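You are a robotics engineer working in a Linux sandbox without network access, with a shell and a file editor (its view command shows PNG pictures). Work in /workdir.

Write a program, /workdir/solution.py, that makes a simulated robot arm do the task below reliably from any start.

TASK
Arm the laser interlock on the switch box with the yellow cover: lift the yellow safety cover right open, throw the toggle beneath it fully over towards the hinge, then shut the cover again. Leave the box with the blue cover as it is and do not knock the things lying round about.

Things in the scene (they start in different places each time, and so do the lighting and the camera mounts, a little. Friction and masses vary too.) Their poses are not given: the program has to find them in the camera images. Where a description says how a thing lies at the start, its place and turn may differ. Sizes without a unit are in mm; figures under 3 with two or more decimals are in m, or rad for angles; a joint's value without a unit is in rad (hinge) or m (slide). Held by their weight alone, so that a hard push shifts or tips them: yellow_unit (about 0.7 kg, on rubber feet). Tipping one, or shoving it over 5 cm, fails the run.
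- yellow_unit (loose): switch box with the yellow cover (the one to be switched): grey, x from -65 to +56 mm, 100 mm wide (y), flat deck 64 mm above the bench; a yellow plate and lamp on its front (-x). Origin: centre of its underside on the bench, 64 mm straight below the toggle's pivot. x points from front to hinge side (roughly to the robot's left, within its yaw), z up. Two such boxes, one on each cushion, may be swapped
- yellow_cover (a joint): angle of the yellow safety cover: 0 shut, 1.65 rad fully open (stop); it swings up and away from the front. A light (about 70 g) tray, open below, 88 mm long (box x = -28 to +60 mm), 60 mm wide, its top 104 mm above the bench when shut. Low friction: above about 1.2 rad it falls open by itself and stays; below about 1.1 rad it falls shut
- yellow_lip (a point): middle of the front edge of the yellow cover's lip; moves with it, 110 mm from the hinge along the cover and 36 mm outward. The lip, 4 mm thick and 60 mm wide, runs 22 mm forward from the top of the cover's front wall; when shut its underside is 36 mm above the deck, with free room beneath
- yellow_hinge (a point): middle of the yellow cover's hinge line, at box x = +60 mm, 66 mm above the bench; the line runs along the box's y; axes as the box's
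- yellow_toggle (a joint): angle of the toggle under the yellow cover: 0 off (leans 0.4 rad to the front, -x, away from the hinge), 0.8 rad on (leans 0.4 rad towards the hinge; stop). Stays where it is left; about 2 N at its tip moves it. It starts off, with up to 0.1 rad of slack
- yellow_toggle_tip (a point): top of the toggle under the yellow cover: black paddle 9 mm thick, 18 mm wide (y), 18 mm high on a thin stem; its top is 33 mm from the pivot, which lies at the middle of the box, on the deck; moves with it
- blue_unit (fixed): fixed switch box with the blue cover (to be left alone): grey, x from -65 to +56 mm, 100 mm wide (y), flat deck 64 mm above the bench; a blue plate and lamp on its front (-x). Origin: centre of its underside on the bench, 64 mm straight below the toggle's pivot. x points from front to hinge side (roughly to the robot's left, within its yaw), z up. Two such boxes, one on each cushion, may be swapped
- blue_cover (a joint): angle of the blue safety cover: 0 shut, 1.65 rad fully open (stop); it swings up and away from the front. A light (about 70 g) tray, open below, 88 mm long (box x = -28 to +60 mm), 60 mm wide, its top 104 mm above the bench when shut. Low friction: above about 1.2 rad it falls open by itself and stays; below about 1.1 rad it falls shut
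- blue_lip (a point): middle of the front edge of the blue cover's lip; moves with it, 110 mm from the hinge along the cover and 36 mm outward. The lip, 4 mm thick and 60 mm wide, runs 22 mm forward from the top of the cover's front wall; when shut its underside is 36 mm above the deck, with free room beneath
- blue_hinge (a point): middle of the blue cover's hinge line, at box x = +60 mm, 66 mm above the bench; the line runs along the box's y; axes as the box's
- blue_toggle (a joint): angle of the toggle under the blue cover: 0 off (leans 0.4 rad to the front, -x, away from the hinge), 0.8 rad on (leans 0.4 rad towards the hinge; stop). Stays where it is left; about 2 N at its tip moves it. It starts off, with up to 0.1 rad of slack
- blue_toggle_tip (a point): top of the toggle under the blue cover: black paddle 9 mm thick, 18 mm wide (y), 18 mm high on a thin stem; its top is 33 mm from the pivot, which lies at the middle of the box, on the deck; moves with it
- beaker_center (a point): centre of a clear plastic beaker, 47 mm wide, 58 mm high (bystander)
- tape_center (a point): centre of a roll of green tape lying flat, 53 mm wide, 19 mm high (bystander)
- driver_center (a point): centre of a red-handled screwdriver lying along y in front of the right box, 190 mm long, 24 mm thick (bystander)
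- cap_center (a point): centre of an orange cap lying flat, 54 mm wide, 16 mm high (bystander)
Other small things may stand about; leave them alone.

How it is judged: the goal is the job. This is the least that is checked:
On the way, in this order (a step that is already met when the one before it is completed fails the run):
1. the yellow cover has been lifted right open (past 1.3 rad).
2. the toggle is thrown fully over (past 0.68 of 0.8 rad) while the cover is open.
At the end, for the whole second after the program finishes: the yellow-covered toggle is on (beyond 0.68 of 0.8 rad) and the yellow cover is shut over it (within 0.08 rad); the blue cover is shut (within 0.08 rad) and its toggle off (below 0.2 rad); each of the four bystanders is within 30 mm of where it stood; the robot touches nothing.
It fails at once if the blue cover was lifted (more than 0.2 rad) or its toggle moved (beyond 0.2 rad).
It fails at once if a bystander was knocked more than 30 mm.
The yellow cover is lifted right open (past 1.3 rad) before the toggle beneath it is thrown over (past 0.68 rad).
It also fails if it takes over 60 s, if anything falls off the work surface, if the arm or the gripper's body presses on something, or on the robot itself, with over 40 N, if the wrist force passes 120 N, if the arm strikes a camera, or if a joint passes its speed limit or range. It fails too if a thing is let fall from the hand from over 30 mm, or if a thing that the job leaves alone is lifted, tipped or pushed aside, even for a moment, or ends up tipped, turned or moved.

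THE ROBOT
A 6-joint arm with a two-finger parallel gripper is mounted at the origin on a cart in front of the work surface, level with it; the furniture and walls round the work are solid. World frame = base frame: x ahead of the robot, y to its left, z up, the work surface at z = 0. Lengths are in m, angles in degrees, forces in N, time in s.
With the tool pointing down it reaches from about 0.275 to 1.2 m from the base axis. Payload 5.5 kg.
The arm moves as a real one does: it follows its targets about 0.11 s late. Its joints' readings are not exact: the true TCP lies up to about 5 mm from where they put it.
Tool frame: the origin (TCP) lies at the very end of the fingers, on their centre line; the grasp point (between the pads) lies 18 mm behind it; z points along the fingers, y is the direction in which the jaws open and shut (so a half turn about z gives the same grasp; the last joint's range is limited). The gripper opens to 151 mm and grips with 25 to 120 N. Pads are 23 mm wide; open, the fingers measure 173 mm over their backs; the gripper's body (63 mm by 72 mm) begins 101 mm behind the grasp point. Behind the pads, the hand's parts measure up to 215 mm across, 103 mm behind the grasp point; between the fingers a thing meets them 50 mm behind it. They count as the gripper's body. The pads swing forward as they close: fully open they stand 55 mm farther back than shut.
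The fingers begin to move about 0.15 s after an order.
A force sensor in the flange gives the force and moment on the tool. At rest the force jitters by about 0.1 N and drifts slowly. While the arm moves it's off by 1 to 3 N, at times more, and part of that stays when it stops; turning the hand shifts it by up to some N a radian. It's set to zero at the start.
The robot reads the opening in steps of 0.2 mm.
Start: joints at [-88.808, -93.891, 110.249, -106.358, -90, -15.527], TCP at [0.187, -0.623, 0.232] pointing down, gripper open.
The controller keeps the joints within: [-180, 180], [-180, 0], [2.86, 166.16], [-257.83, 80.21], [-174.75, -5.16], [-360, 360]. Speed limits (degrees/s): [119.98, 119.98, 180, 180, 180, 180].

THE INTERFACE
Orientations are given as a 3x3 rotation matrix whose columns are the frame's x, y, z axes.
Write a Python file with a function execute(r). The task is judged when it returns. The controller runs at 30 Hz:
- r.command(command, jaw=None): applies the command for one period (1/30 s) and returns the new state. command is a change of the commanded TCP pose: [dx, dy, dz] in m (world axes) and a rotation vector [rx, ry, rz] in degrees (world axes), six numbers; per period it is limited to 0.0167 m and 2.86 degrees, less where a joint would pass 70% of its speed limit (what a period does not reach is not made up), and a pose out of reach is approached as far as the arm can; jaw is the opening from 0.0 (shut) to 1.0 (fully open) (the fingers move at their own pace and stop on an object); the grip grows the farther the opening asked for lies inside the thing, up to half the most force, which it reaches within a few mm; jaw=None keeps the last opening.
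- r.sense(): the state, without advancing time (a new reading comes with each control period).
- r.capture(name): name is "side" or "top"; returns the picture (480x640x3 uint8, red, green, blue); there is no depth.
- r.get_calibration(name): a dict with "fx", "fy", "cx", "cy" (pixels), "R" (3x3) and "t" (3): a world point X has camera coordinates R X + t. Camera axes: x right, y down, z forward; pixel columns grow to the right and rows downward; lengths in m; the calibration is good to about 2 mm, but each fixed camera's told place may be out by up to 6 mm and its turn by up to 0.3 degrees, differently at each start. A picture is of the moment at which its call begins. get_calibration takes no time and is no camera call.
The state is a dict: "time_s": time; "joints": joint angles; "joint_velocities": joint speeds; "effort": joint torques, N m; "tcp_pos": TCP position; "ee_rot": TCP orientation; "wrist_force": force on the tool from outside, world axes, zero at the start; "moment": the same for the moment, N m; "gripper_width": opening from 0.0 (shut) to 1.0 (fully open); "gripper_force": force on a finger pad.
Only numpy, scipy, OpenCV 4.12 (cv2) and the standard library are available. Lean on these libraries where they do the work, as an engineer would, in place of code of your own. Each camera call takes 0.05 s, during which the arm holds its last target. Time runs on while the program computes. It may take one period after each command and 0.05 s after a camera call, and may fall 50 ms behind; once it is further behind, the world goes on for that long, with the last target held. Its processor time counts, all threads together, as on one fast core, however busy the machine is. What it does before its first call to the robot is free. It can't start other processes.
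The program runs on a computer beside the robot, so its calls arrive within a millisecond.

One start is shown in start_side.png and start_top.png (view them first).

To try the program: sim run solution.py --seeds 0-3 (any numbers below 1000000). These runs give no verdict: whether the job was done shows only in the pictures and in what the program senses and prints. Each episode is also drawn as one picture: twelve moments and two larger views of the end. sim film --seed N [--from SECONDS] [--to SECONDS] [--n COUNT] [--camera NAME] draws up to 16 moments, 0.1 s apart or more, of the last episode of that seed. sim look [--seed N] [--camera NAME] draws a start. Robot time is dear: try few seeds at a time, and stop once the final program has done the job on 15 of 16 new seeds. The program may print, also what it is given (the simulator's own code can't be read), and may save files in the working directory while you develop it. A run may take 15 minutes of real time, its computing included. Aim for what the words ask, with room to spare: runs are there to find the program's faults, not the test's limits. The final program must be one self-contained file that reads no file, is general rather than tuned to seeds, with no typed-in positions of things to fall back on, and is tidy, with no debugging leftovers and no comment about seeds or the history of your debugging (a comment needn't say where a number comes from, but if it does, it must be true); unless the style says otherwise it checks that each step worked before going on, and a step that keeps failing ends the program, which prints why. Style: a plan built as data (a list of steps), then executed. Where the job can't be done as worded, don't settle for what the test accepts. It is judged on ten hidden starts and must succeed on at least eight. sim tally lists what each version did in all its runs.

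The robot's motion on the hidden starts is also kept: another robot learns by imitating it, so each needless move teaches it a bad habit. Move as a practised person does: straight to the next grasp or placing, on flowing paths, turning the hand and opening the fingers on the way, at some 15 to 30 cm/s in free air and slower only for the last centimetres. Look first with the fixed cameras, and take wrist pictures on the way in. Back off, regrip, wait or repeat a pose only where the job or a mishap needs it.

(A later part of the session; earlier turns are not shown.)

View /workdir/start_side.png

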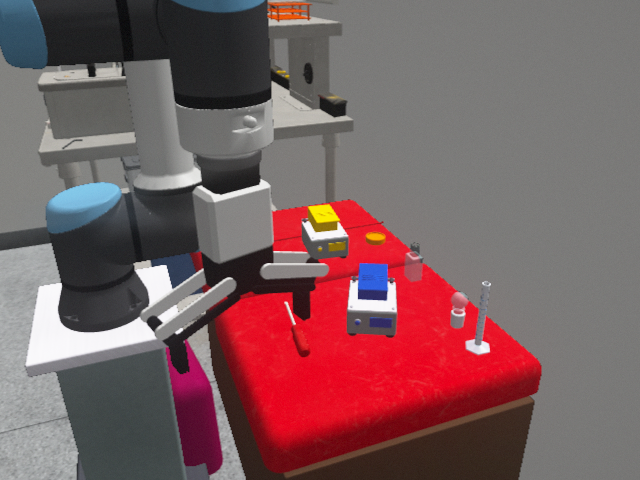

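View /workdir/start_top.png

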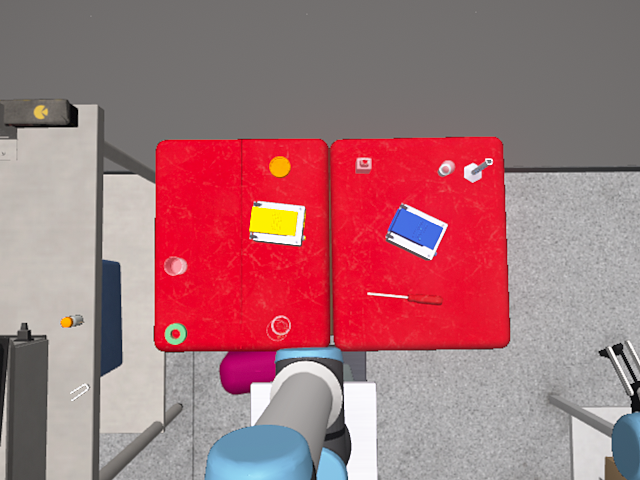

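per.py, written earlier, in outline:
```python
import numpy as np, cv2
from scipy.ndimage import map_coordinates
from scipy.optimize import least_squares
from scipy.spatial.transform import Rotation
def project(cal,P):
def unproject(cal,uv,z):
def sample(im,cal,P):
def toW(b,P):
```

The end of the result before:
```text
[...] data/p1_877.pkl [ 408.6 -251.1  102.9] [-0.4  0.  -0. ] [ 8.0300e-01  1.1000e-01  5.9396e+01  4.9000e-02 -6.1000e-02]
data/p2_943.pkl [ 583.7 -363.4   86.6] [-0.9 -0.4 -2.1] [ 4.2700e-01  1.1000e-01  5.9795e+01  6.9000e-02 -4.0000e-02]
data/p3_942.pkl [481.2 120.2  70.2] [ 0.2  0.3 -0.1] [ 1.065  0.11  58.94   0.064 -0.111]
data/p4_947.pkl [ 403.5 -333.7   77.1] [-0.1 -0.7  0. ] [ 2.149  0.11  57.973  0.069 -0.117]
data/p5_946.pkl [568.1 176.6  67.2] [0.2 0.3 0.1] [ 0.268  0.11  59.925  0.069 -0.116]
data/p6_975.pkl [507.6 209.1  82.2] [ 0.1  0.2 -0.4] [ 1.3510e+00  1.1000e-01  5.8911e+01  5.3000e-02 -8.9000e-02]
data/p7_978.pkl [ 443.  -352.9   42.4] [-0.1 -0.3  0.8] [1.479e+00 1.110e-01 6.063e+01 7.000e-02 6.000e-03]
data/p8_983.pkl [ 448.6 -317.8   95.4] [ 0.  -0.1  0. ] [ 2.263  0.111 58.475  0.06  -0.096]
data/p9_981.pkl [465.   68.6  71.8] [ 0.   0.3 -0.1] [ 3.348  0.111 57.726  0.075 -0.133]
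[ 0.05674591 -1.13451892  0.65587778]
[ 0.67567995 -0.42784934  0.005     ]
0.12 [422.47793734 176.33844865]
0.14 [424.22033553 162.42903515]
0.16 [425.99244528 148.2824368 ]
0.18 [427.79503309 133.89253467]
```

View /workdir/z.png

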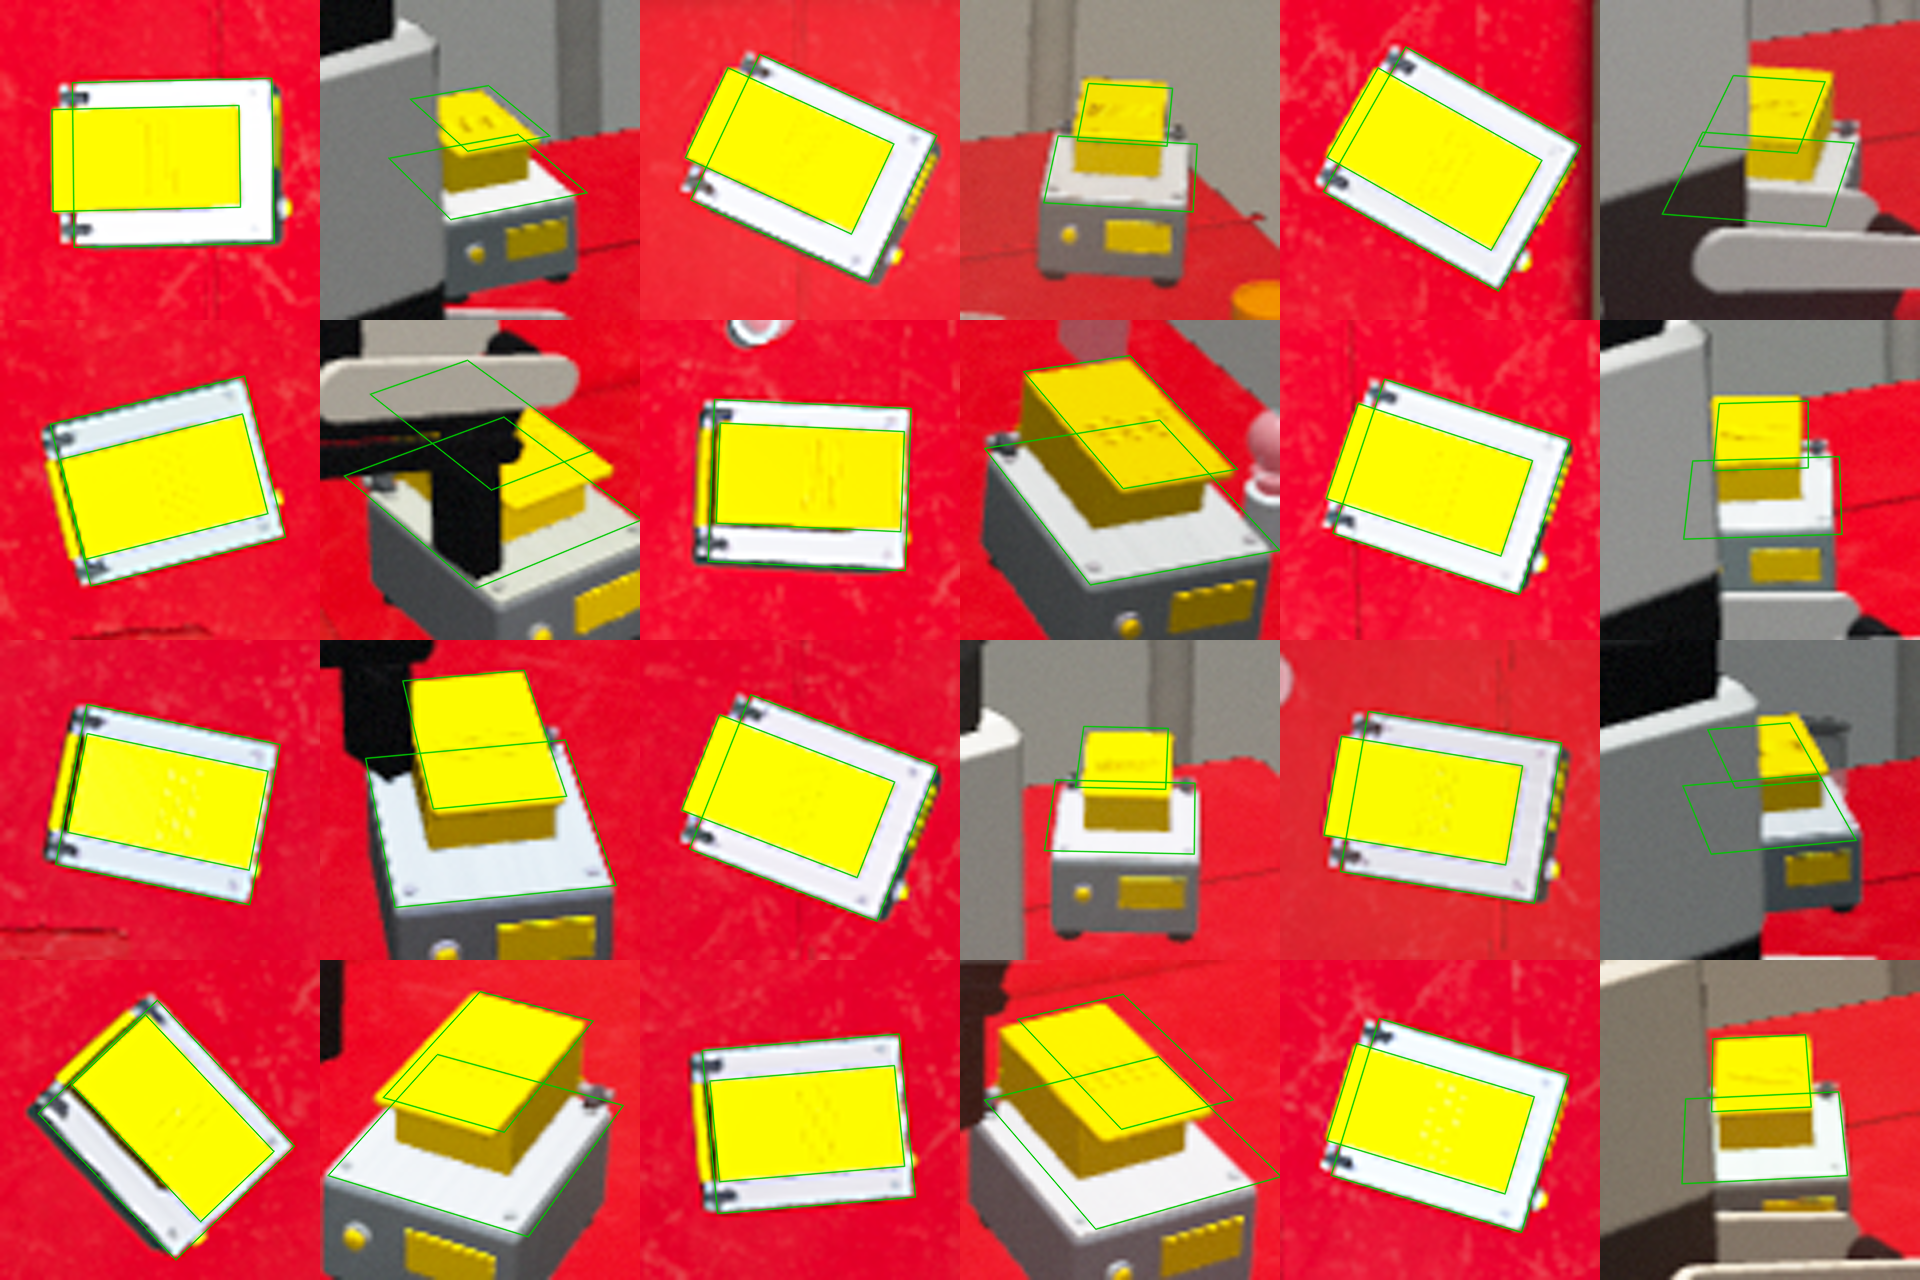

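```bash
cd /workdir; (sed '/^if __name__/,$d' per.py; cat <<'E'
import pickle,os
def pose(b,x,z,tilt,y=0):
    a=np.radians(tilt); zt=np.array([np.sin(a),0,-np.cos(a)]); yt=-np.array([np.cos(a),0,np.sin(a)])
    return toW(b,np.array([x,y,z])/1000), Rotation.from_euler('z',b[2])*Rotation.from_matrix(np.c_[np.cross(yt,zt),yt,zt])
def execute(r):
    cal=r.get_calibration('top'); im=r.capture('top'); b=find(im,cal)[0]
    s=r.sense(); cur=[s['tcp_pos'],Rotation.from_matrix(s['ee_rot'])]
    log=[];pics=[]
    def go(P,R,T,jaw):
        p0,R0=cur[:]; rv=(R*R0.inv()).as_rotvec(); n=int(T*30)
        for i in range(1,n+1):
            u=i/n;u=u*u*(3-2*u); p=p0+(P-p0)*u; Q=Rotation.from_rotvec(rv*u)*R0
            s=r.command(np.r_[p-cur[0],np.degrees((Q*cur[1].inv()).as_rotvec())],jaw); cur[:]=p,Q; log.append((p,s))
    def snap(): pics.append((r.sense(),r.capture('top'),r.capture('side')))
    go(*pose(b,-110,190,45),3.5,0)
    go(*pose(b,-85,110,45),1,0); go(*cur,.3,0); snap()
    go(*pose(b,-68,92,45),.6,0); go(*cur,.3,0); snap()
    go(*pose(b,-85,130,45),.6,.3); go(*cur,.8,.3); snap()
    pickle.dump(dict(b=b,im=im,cal=cal,cs=r.get_calibration('side'),log=log,pics=pics),open('data/a%d.pkl'%(b[0]*1000),'wb'))
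    print(b,cur[0],r.sense()['tcp_pos'],r.sense()['joints'],r.sense()['gripper_width'])
E
) > exp1.py; sim run exp1.py --seeds 0-2; cat > v1.py <<'E'
from per import *
import pickle,glob
rows=[]
for f in sorted(glob.glob('data/a*.pkl')):
    d=pickle.load(open(f,'rb')); row=[];row2=[]
    for s,t,sd in d['pics']:
        for im,cal,rr in((t,d['cal'],row),(sd,d['cs'],row)):
            c=project(cal,s['tcp_pos']).astype(int)
            z=cv2.resize(im[c[1]-40:c[1]+40,c[0]-30:c[0]+50],None,fx=4,fy=4,interpolation=cv2.INTER_CUBIC)
            R=np.array([(-1,-1,0),(1,-1,0),(1,1,0),(-1,1,0)])*[.0115,.011,0]@s['ee_rot'].T+s['tcp_pos']
            cv2.polylines(z,[np.int32(((project(cal,R)-c+[30.5,40.5])*4-.5)*16)],True,(0,200,0),1,cv2.LINE_AA,4)
            rr.append(z)
    rows.append(np.hstack(row))
cv2.imwrite('z.png',np.vstack(rows)[...,::-1])
E
python3 v1.py; ls pics
```

View /workdir/z.png

```text
seed 0: ran (8.75 s)
  peaks (forces smoothed over 0.04 s; joint_speed as a share of its limit): {'wrist_N': 0.87, 'joint_speed': 0.24}
  printed:
    [0.5395077  0.20657466 1.59583089] [0.54163542 0.12160129 0.13      ] [0.54163354 0.1216051  0.12999609] [-34.06561883 -92.97257027 127.08702409 -93.97000765 -54.85379151
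     -45.24939753] 0.30043103448275865
seed 1: ran (8.75 s)
  peaks (forces smoothed over 0.04 s; joint_speed as a share of its limit): {'wrist_N': 3.75, 'joint_speed': 0.15}
  printed:
    [ 0.40858112 -0.25112643  1.79496025] [ 0.42747588 -0.33399976  0.13      ] [ 0.42747013 -0.33400227  0.13000596] [-64.04134944 -73.43393496 101.89879835 -74.22225006 -80.76688783
     -80.64483181] 0.30043103448275865
seed 2: ran (8.75 s)
  peaks (forces smoothed over 0.04 s; joint_speed as a share of its limit): {'wrist_N': 0.88, 'joint_speed': 0.15}
  printed:
    [0.48123097 0.12020255 1.22435485] [0.45236898 0.04025266 0.13      ] [0.45236951 0.0402545  0.13000551] [ -56.70049994 -110.65070046  140.04008627  -88.43723363  -55.54023447
      -46.66699027] 0.30043103448275865
seed 0 drawn, picture: /workdir/pics/film_15_0.png
seed 1 drawn, picture: /workdir/pics/film_15_1.png
seed 2 drawn, picture: /workdir/pics/film_15_2.png
3 run
film_15_0.png
film_15_1.png
film_15_2.png
look_1.png
look_2.png
```

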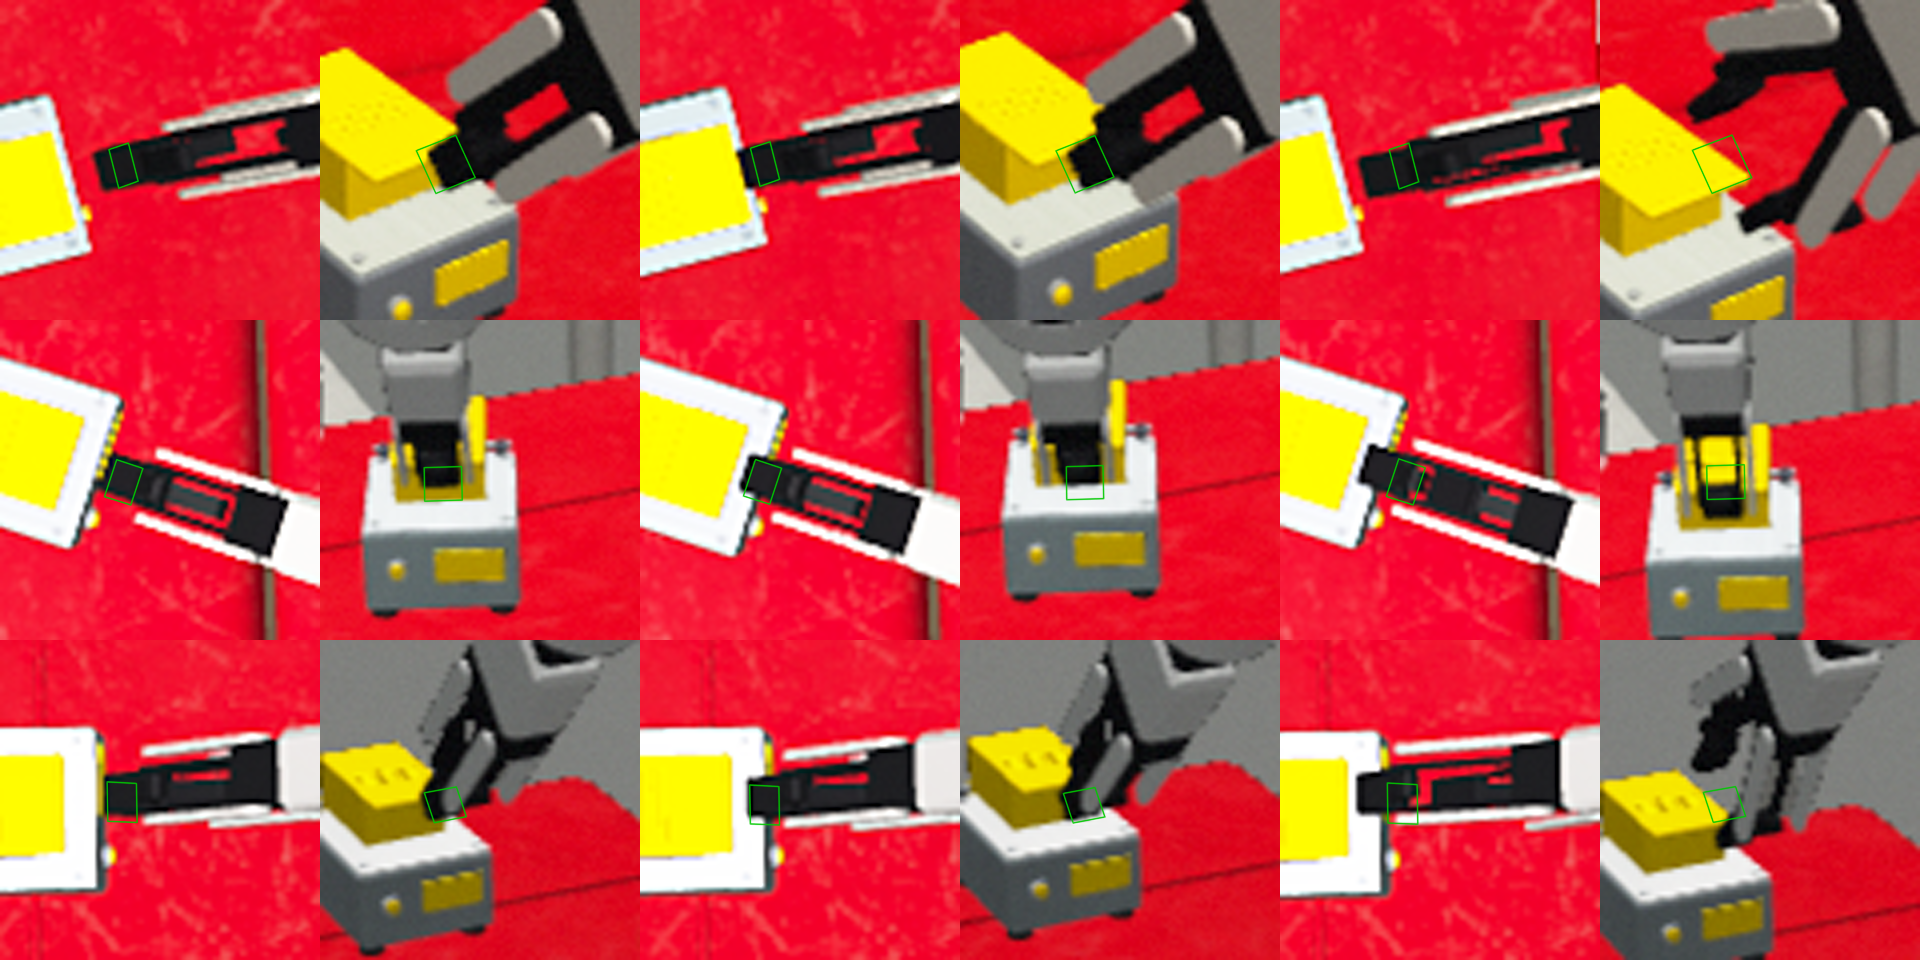

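```bash
cd /workdir; cat > exp2.py <<'E'
import numpy as np,pickle
from scipy.spatial.transform import Rotation
def execute(r):
    cal=r.get_calibration('side'); s=r.sense(); cur=[s['tcp_pos'],Rotation.from_matrix(s['ee_rot'])]; pics=[]; W=[]
    def go(P,R,T,jaw):
        p0,R0=cur[:]; rv=(R*R0.inv()).as_rotvec(); n=int(T*30)
        for i in range(1,n+1):
            u=i/n;u=u*u*(3-2*u); p=p0+(P-p0)*u; Q=Rotation.from_rotvec(rv*u)*R0
            s=r.command(np.r_[p-cur[0],np.degrees((Q*cur[1].inv()).as_rotvec())],jaw); cur[:]=p,Q; W.append(round(s['gripper_width']*151))
    xc,yc,zc=cal['R']; C=-cal['R'].T@cal['t']
    go(C+.45*zc+.02*yc,Rotation.from_matrix(np.c_[np.cross(-xc,yc),-xc,yc]),2.2,0); go(*cur,.3,0)
    for j in (0,.15,.3):
        go(*cur,.6,j); pics.append((r.sense(),r.capture('side')))
    print(W)
    pickle.dump((cal,pics),open('data/g.pkl','wb'))
E
sim run exp2.py --seeds 0; cat > v2.py <<'E'
from per import *
import pickle
cal,pics=pickle.load(open('data/g.pkl','rb')); Z=[]
for s,im in pics:
    y,z=np.meshgrid(np.arange(-70,70,.25),np.arange(-150,20,.25))
    P=s['tcp_pos']+np.stack([0*y,y,z],-1)/1000@s['ee_rot'].T
    uv=project(cal,P).astype(np.float32); o=cv2.remap(im,uv[...,0],uv[...,1],cv2.INTER_CUBIC)
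    o=(255*(o/255.)**.6).astype(np.uint8)
    o[::40,:]=o[::40,:]*.5+[0,120,0]; o[:,::40]=o[:,::40]*.5+[0,120,0]; o[600]=o[:,280]=(0,0,255); Z.append(o)
cv2.imwrite('z.png',np.hstack(Z)[...,::-1])
d=pickle.load(open('data/a408.pkl','rb'))
for i,(p,s) in enumerate(d['log']):
    if np.linalg.norm(s['wrist_force'])>1.2: print(i,s['wrist_force'].round(1),s['gripper_width'])
E
python3 v2.py
```

View /workdir/z.png

View /workdir/pics/film_15_1.png

```text
seed 0: ran (5.75 s)
  peaks (forces smoothed over 0.04 s; joint_speed as a share of its limit): {'wrist_N': 0.48, 'joint_speed': 0.17}
  printed:
    [151, 151, 151, 151, 150, 146, 143, 139, 135, 130, 124, 119, 113, 107, 100, 93, 86, 81, 75, 70, 65, 59, 54, 48, 43, 38, 33, 27, 22, 17, 11, 6, 1, 0, 0, 0, 0, 0, 0, 0, 0, 0, 0, 0, 0, 0, 0, 0, 0, 0, 0, 0, 0, 0, 0, 0, 0, 0, 0, 0, 0, 0, 0, 0, 0, 0, 0, 0, 0, 0, 0, 0, 0, 0, 0, 0, 0, 0, 0, 0, 0, 0, 0, 0, 0, 0, 0, 0, 0, 0, 0, 0, 0, 0, 0, 0, 0, 2, 6, 12, 17, 22, 23, 23, 23, 23, 23, 23, 23, 23, 23, 23, 23, 23, 23, 24, 29, 34, 40, 44, 45, 45, 45, 45, 45, 45, 45, 45, 45]
seed 0 drawn, picture: /workdir/pics/film_16_0.png
1 run
19 [ 0.3 -0.  -1.2] 0.4631034482758621
20 [ 0.4  0.6 -1.6] 0.4279310344827587
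32 [-0.3 -0.  -1.5] 0.0073275862068965525
36 [1.2 1.1 0.1] 0.0
37 [0.9 0.5 0.7] 0.0
39 [1.9 1.4 0.2] 0.0
40 [ 1.8  0.9 -0.5] 0.0
41 [ 2.3  1.6 -0.8] 0.0
42 [1.7 1.3 0.2] 0.0
43 [1.3 0.4 0. ] 0.0
44 [ 1.2  1.6 -0.2] 0.0
45 [ 1.   2.  -1.3] 0.0
46 [ 0.6  2.6 -1.3] 0.0
47 [ 0.8  2.4 -0.7] 0.0
48 [ 1.   1.4 -0.4] 0.0
49 [ 0.9  1.  -0.7] 0.0
50 [ 1.1  1.7 -1. ] 0.0
51 [0.8 2.  0.1] 0.0
52 [1.8 2.3 0.3] 0.0
53 [2.2 2.1 1.6] 0.0
54 [1.2 2.5 0.9] 0.0
55 [1.9 1.9 0.4] 0.0
56 [ 2.9  2.5 -1. ] 0.0
57 [ 1.5  1.8 -0.1] 0.0
58 [ 1.5  2.  -0.9] 0.0
59 [ 1.9  2.2 -0.2] 0.0
60 [ 2.9  3.1 -0.5] 0.0
61 [ 1.6  2.5 -0.8] 0.0
62 [ 2.3  3.6 -0.8] 0.0
63 [ 2.8  3.1 -0.8] 0.0
64 [ 2.9  2.5 -1.2] 0.0
65 [ 3.4  3.  -0.9] 0.0
66 [3.  2.9 0.5] 0.0
67 [3.1 3.  0.2] 0.0
68 [2.4 3.1 0.1] 0.0
69 [2.5 3.2 0.1] 0.0
70 [2.3 1.9 0.4] 0.0
71 [ 2.2  2.  -0.1] 0.0
72 [ 2.9  3.2 -0.7] 0.0
73 [2.1 3.3 1. ] 0.0
74 [ 2.3  3.5 -0.9] 0.0
75 [ 2.7  4.  -0.4] 0.0
76 [3.1 3.5 1. ] 0.0
77 [2.7 3.6 0.6] 0.0
78 [2.4 2.6 0.4] 0.0
79 [2.6 2.7 0.2] 0.0
80 [2.5 3.2 0.9] 0.0
81 [2.4 4.  1.2] 0.0
82 [1.9 3.2 0.7] 0.0
83 [ 2.9  3.5 -0. ] 0.0
84 [1.8 4.1 0.1] 0.0
85 [ 1.9  3.3 -0.3] 0.0
86 [1.4 3.5 0.1] 0.0
87 [ 1.9  3.8 -0.4] 0.0
88 [ 2.6  3.8 -0.3] 0.0
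89 [ 2.3  3.1 -0.6] 0.0
90 [ 2.2  3.9 -0.7] 0.0
91 [3.1 3.8 0.2] 0.0
92 [2.7 4.3 0.4] 0.0
93 [ 2.4  4.1 -0.1] 0.0
94 [ 2.9  4.5 -0.4] 0.0
95 [ 3.   4.8 -0.7] 0.0
96 [ 2.8  4.6 -0.3] 0.0
97 [ 2.2  4.4 -0.2] 0.0
98 [ 1.8  3.8 -0.2] 0.0
99 [ 2.4  3.7 -0.2] 0.0
100 [3.1 4.7 0.5] 0.0
101 [2.4 4.7 0.5] 0.0
102 [ 2.9  4.6 -0.2] 0.0
103 [ 2.   4.7 -0. ] 0.0
104 [ 2.8  4.9 -0.4] 0.0
105 [ 2.4  4.6 -0.5] 0.0
106 [ 2.8  4.5 -0.2] 0.0
107 [2.4 4.3 0.1] 0.0
108 [2.3 4.3 0.3] 0.0
109 [2.3 4.2 0.7] 0.0
110 [3.1 4.4 0.7] 0.0
111 [2.6 4.7 1. ] 0.0
112 [2.9 4.4 0.6] 0.0
113 [2.7 4.6 0.5] 0.0
114 [2.2 4.1 0.8] 0.0
115 [1.7 4.6 0.1] 0.0
116 [ 1.4  4.  -0.7] 0.0
117 [1.9 4.7 0.4] 0.0
118 [2.  4.6 0.2] 0.0
119 [2.5 5.  0.8] 0.0
120 [2.3 4.4 0.4] 0.0
121 [2.8 4.1 1. ] 0.0
122 [2.6 4.2 0.8] 0.0
123 [2.2 4.1 0.4] 0.0
124 [2.4 4.  0.2] 0.0
125 [ 2.3  3.7 -0. ] 0.0
126 [ 2.4  4.8 -0.1] 0.0
127 [ 2.9  4.2 -0.1] 0.0
128 [2.5 4.4 0.5] 0.0
129 [2.4 5.  0.5] 0.0
130 [2.6 4.1 0.2] 0.0
131 [2.1 4.3 0.2] 0.0
132 [2.3 4.7 0. ] 0.0
133 [ 2.7  4.8 -0.1] 0.0
134 [3.  4.9 0. ] 0.0
135 [2.5 4.5 0.1] 0.0
136 [ 2.3  4.5 -0. ] 0.0
137 [2.4 4.1 0.3] 0.0
138 [2.4 4.6 0.2] 0.0
139 [2.2 4.5 0.3] 0.0
140 [2.3 4.7 0.5] 0.0
141 [2.3 4.6 0.3] 0.0
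142 [2.3 4.7 0.4] 0.0
143 [2.4 4.6 0.5] 0.0
144 [2.1 4.2 0.6] 0.0
145 [2.2 4.4 0.7] 0.0
146 [2.1 4.3 0.8] 0.0
147 [2.1 4.5 0.9] 0.0
148 [2.5 4.2 1.1] 0.0
149 [2.5 4.1 1.2] 0.0
150 [2.4 4.2 1.2] 0.0
151 [2.5 4.6 0.5] 0.0
152 [ 2.2  4.6 -0.2] 0.0
153 [2.1 4.  0. ] 0.0
154 [2.1 4.2 0.9] 0.0
155 [2.2 3.5 0.4] 0.0
156 [ 2.1  4.  -0.2] 0.0
157 [ 2.4  4.1 -0.3] 0.0
158 [ 2.4  4.3 -0. ] 0.0
159 [2.3 4.8 0. ] 0.0
160 [2.4 4.6 0.5] 0.0
161 [2.7 4.6 0.1] 0.0
162 [ 2.3  4.8 -0.1] 0.0
163 [2.6 1.8 2.2] -0.0
164 [2.6 1.1 2.4] -0.0
165 [2.5 1.3 2.4] -0.0
166 [2.5 1.4 2.5] -0.0
167 [2.6 1.5 2.5] -0.0
168 [2.6 1.3 2.6] -0.0
169 [2.5 1.4 2.6] -0.0
170 [2.5 1.4 2.7] -0.0
171 [2.4 1.3 2.7] -0.0
172 [2.5 1.9 1.8] -0.0
173 [2.5 3.1 0.1] -0.0
174 [ 2.6  4.3 -0.4] -0.0
175 [ 2.3  4.4 -0.9] 0.010258620689655173
176 [ 2.4  4.3 -1.1] 0.0425
177 [ 2.3  4.4 -0.8] 0.07767241379310345
178 [2.1 5.4 0.2] 0.11284482758620691
179 [2.2 5.4 0.1] 0.14801724137931035
180 [ 2.3  4.7 -0.5] 0.1831896551724138
181 [ 1.9  4.7 -0.6] 0.21836206896551727
182 [ 1.8  4.3 -0.5] 0.2535344827586207
183 [ 1.9  4.7 -0. ] 0.28870689655172416
184 [2.5 4.9 0.5] 0.2989655172413793
185 [ 2.8  4.3 -0.1] 0.30043103448275865
186 [ 2.6  4.1 -0.1] 0.30043103448275865
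187 [2.2 4.  0.6] 0.30043103448275865
188 [2.4 5.1 1. ] 0.30043103448275865
189 [2.2 4.2 1.1] 0.30043103448275865
190 [2.3 4.4 0.5] 0.30043103448275865
191 [2.4 4.4 0.5] 0.30043103448275865
192 [2.1 4.4 0.2] 0.30043103448275865
193 [2.2 4.4 0.2] 0.30043103448275865
194 [2.4 4.7 0.1] 0.30043103448275865
195 [2.3 4.6 0.1] 0.30043103448275865
196 [ 2.3  4.7 -0.1] 0.30043103448275865
197 [2.4 4.8 0. ] 0.30043103448275865
198 [2.4 4.9 0. ] 0.30043103448275865
199 [ 2.2  4.8 -0.1] 0.30043103448275865
200 [ 2.4  4.8 -0.1] 0.30043103448275865
201 [ 2.4  4.7 -0.1] 0.30043103448275865
202 [2.5 4.7 0.2] 0.30043103448275865
203 [ 2.5  4.6 -0.1] 0.30043103448275865
204 [2.4 4.7 0.3] 0.30043103448275865
205 [2.2 4.7 0.1] 0.30043103448275865
206 [2.4 4.6 0.1] 0.30043103448275865
207 [ 2.3  4.5 -0. ] 0.30043103448275865
208 [2.4 4.9 0.2] 0.30043103448275865
209 [2.3 4.7 0.1] 0.30043103448275865
210 [2.6 4.7 0.1] 0.30043103448275865
211 [2.4 4.6 0.2] 0.30043103448275865
212 [2.3 4.5 0. ] 0.30043103448275865
```

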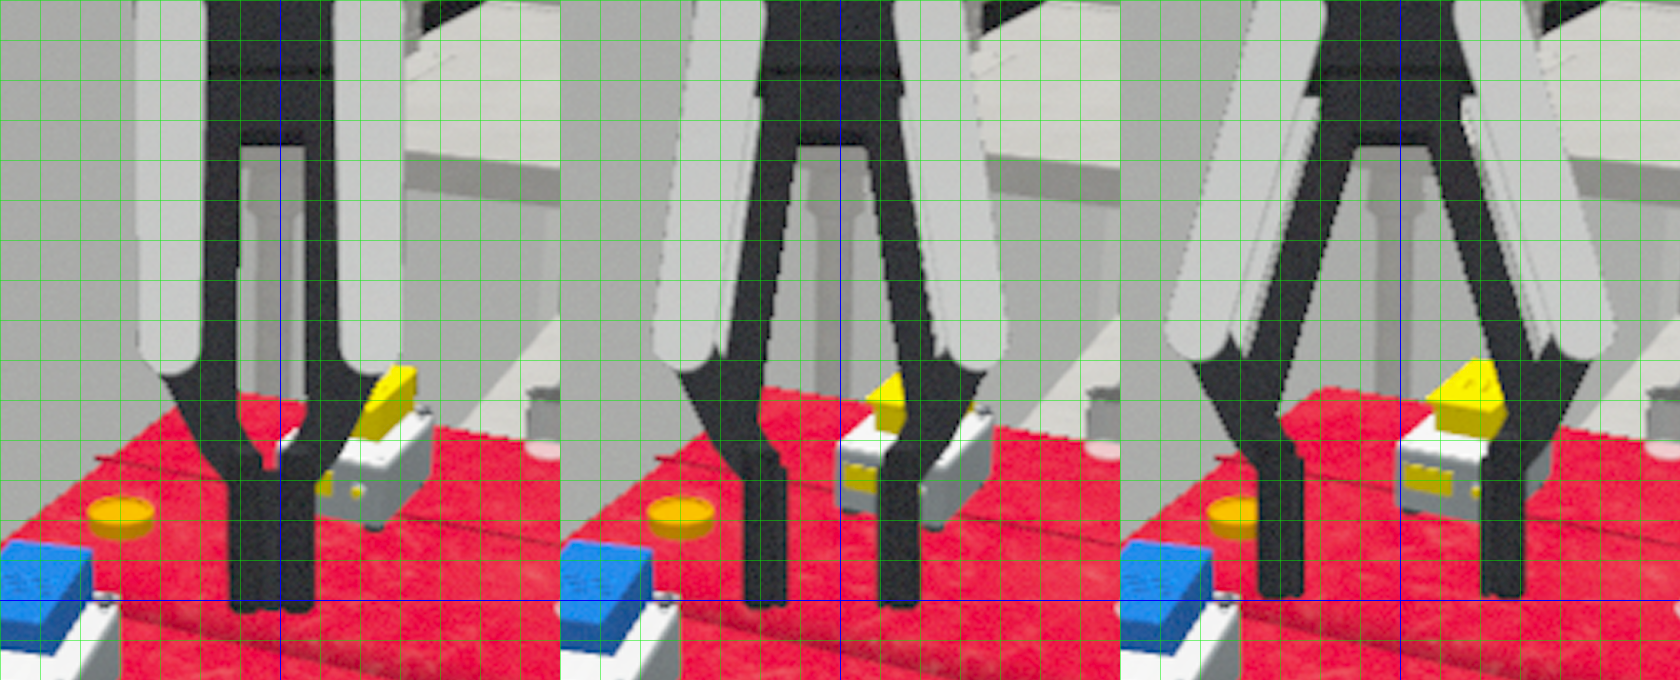

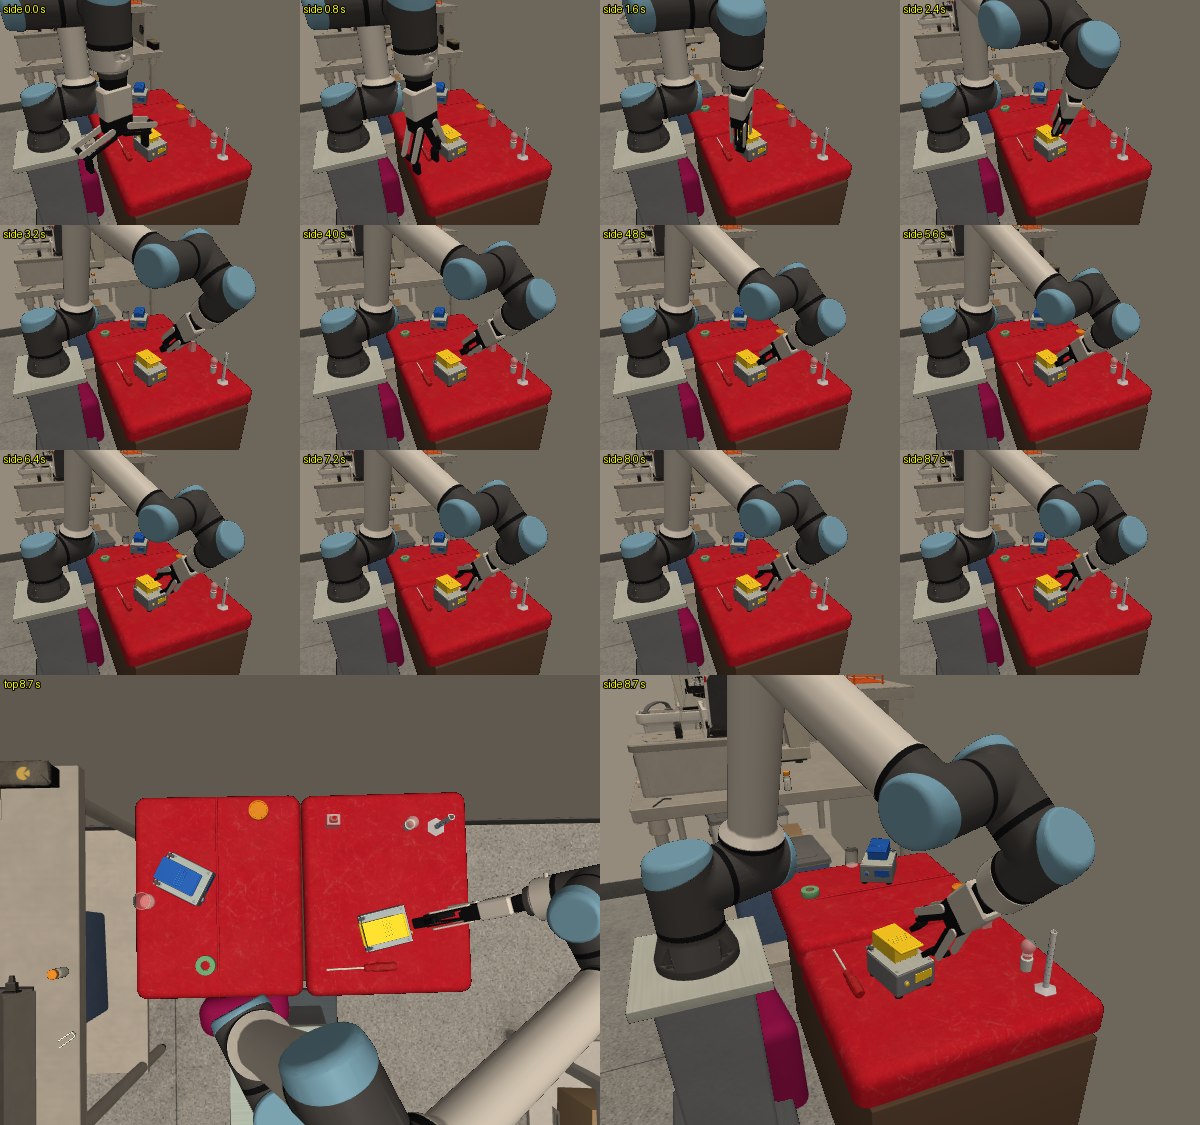

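```bash
cd /workdir; cat > kin.py <<'E'
import numpy as np,pickle
from scipy.optimize import least_squares
from scipy.spatial.transform import Rotation as Ro
A=[0,-.6127,-.57155,0,0,0];D=[.1807,0,0,.17415,.11985,.11655];AL=[90,0,0,90,-90,0]
def fk(q,L=0,z0=0,all=False):
    T=np.diag([-1.,-1,1,1]);T[2,3]=z0;o=[]
    for i in range(6):
        c,s=np.cos(q[i]),np.sin(q[i]);ca,sa=np.cos(np.radians(AL[i])),np.sin(np.radians(AL[i]))
        T=T@np.array([[c,-s*ca,s*sa,A[i]*c],[s,c*ca,-c*sa,A[i]*s],[0,sa,ca,D[i]+(L if i==5 else 0)],[0,0,0,1]]);o.append(T)
    return o if all else T
log=pickle.load(open('data/a539.pkl','rb'))['log'][::20]
s=least_squares(lambda p:np.concatenate([fk(np.radians(s['joints']),*p)[:3,3]-s['tcp_pos'] for _,s in log]),[.3,0]);L,z0=s.x
print(s.x,abs(s.fun).max()); s0=log[0][1]; Rt=fk(np.radians(s0['joints']))[:3,:3].T@s0['ee_rot'];print(Rt.round(2))
def ik(p,R,q):
    f=lambda q:(lambda T:np.r_[T[:3,3]-p,.3*Ro.from_matrix(T[:3,:3]@Rt@R.T).as_rotvec()])(fk(q,L,z0))
    s=least_squares(f,q);return s.x,np.abs(s.fun).max()
for tilt in (45,35,28):
  for x,y,yaw in [(.4,.04,42),(.4,.04,60),(.45,.05,45),(.4,.15,45),(.4,.3,45),(.4,.05,90),(.38,-.15,45),(.38,-.3,45),(.68,-.37,115),(.68,.3,115)]:
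    a=np.radians(tilt);Z=Ro.from_euler('z',yaw,degrees=True);zt=np.array([np.sin(a),0,-np.cos(a)]); yt=-np.array([np.cos(a),0,np.sin(a)])
    R=Z.as_matrix()@np.c_[np.cross(yt,zt),yt,zt];p=Z.apply([-.075,0,.095])+[x,y,0]
    q,e=ik(p,R,np.radians([-56,-110,140,-88,-55,-46]));o=fk(q,L,z0,True)
    print(tilt,x,y,yaw,np.degrees(q).round(),round(e,4),'wrist',o[4][:3,3].round(2),o[3][:3,3].round(2))
E
python3 kin.py
```

```text
[0.28340476 0.00093649] 0.0004135862657754785
[[ 0.  1.  0.]
 [-1.  0. -0.]
 [-0. -0.  1.]]
45 0.4 0.04 42 [-103. -143.  153.  -60.  -66.  -63.] 0.0 wrist [ 0.13 -0.2   0.38] [ 0.15 -0.11  0.45]
45 0.4 0.04 60 [ -81. -119.  147.  -80.  -63.  -60.] 0.0 wrist [ 0.22 -0.27  0.38] [ 0.21 -0.18  0.45]
45 0.45 0.05 45 [ -84. -133.  152.  -77.  -57.  -49.] 0.0 wrist [ 0.2  -0.2   0.38] [ 0.19 -0.1   0.44]
45 0.4 0.15 45 [-111. -167.  153.  -33.  -73.  -73.] 0.0 wrist [ 0.15 -0.1   0.38] [ 0.18 -0.02  0.46]
45 0.4 0.3 45 [ -74. -181.  153.  -36.  -54.  -38.] 0.0089 wrist [0.17 0.05 0.39] [0.14 0.15 0.44]
45 0.4 0.05 90 [-58. -98. 133. -85. -68. -66.] 0.0 wrist [ 0.4  -0.31  0.38] [ 0.35 -0.23  0.46]
45 0.38 -0.15 45 [ -97. -108.  141.  -85.  -64.  -61.] 0.0 wrist [ 0.13 -0.4   0.38] [ 0.14 -0.31  0.45]
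45 0.38 -0.3 45 [-95. -91. 128. -90. -63. -59.] 0.0 wrist [ 0.13 -0.55  0.38] [ 0.14 -0.46  0.45]
45 0.68 -0.37 115 [-49. -45.  61. -62. -79. -79.] 0.0 wrist [ 0.83 -0.69  0.38] [ 0.77 -0.63  0.46]
45 0.68 0.3 115 [-14. -68. 101. -91. -57. -49.] 0.0 wrist [ 0.83 -0.02  0.38] [ 0.73 -0.    0.44]
35 0.4 0.04 42 [ -90. -147.  151.  -69.  -65.  -48.] 0.0 wrist [ 0.17 -0.16  0.42] [ 0.17 -0.06  0.47]
35 0.4 0.04 60 [ -74. -126.  147.  -85.  -65.  -49.] 0.0 wrist [ 0.25 -0.22  0.42] [ 0.22 -0.12  0.47]
35 0.45 0.05 45 [ -72. -135.  151.  -87.  -59.  -32.] 0.0 wrist [ 0.23 -0.17  0.42] [ 0.2  -0.06  0.46]
35 0.4 0.15 45 [ -82. -162.  152.  -57.  -63.  -43.] 0.0 wrist [ 0.18 -0.07  0.42] [0.17 0.04 0.47]
35 0.4 0.3 45 [ -34. -162.  158.  -93.  -56.   13.] 0.0 wrist [0.18 0.08 0.42] [0.09 0.15 0.41]
35 0.4 0.05 90 [ -54. -105.  135.  -91.  -70.  -59.] 0.0 wrist [ 0.4  -0.25  0.42] [ 0.34 -0.17  0.48]
35 0.38 -0.15 45 [ -91. -114.  142.  -90.  -67.  -52.] 0.0 wrist [ 0.16 -0.37  0.42] [ 0.17 -0.26  0.48]
35 0.38 -0.3 45 [-91. -97. 130. -97. -67. -52.] 0.0 wrist [ 0.16 -0.52  0.42] [ 0.17 -0.41  0.48]
35 0.68 -0.37 115 [-48. -52.  70. -74. -81. -76.] 0.0 wrist [ 0.81 -0.65  0.42] [ 0.74 -0.57  0.49]
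35 0.68 0.3 115 [-11. -72. 103. -99. -62. -41.] 0.0 wrist [0.81 0.02 0.42] [0.7  0.04 0.47]
28 0.4 0.04 42 [ -79. -147.  151.  -79.  -66.  -34.] 0.0 wrist [ 0.2  -0.14  0.45] [ 0.18 -0.02  0.48]
28 0.4 0.04 60 [ -67. -128.  146.  -90.  -68.  -41.] 0.0 wrist [ 0.27 -0.19  0.45] [ 0.22 -0.08  0.48]
28 0.45 0.05 45 [ -63. -134.  150.  -96.  -63.  -20.] 0.0 wrist [ 0.26 -0.14  0.45] [ 0.21 -0.03  0.47]
28 0.4 0.15 45 [ -63. -156.  152.  -77.  -63.  -20.] 0.0 wrist [ 0.21 -0.04  0.45] [0.16 0.07 0.47]
28 0.4 0.3 45 [ -18. -146.  157. -114.  -65.   30.] 0.0 wrist [0.21 0.11 0.45] [0.1  0.15 0.42]
28 0.4 0.05 90 [ -51. -109.  137.  -96.  -73.  -54.] 0.0 wrist [ 0.4  -0.21  0.45] [ 0.33 -0.13  0.49]
28 0.38 -0.15 45 [ -87. -118.  142.  -95.  -69.  -45.] 0.0 wrist [ 0.19 -0.34  0.45] [ 0.19 -0.22  0.49]
28 0.38 -0.3 45 [ -88. -100.  131. -101.  -70.  -46.] 0.0 wrist [ 0.19 -0.49  0.45] [ 0.19 -0.37  0.49]
28 0.68 -0.37 115 [-48. -57.  76. -83. -82. -75.] 0.0 wrist [ 0.79 -0.61  0.45] [ 0.72 -0.53  0.5 ]
28 0.68 0.3 115 [  -8.  -74.  105. -104.  -67.  -37.] 0.0 wrist [0.79 0.06 0.45] [0.68 0.08 0.48]
```

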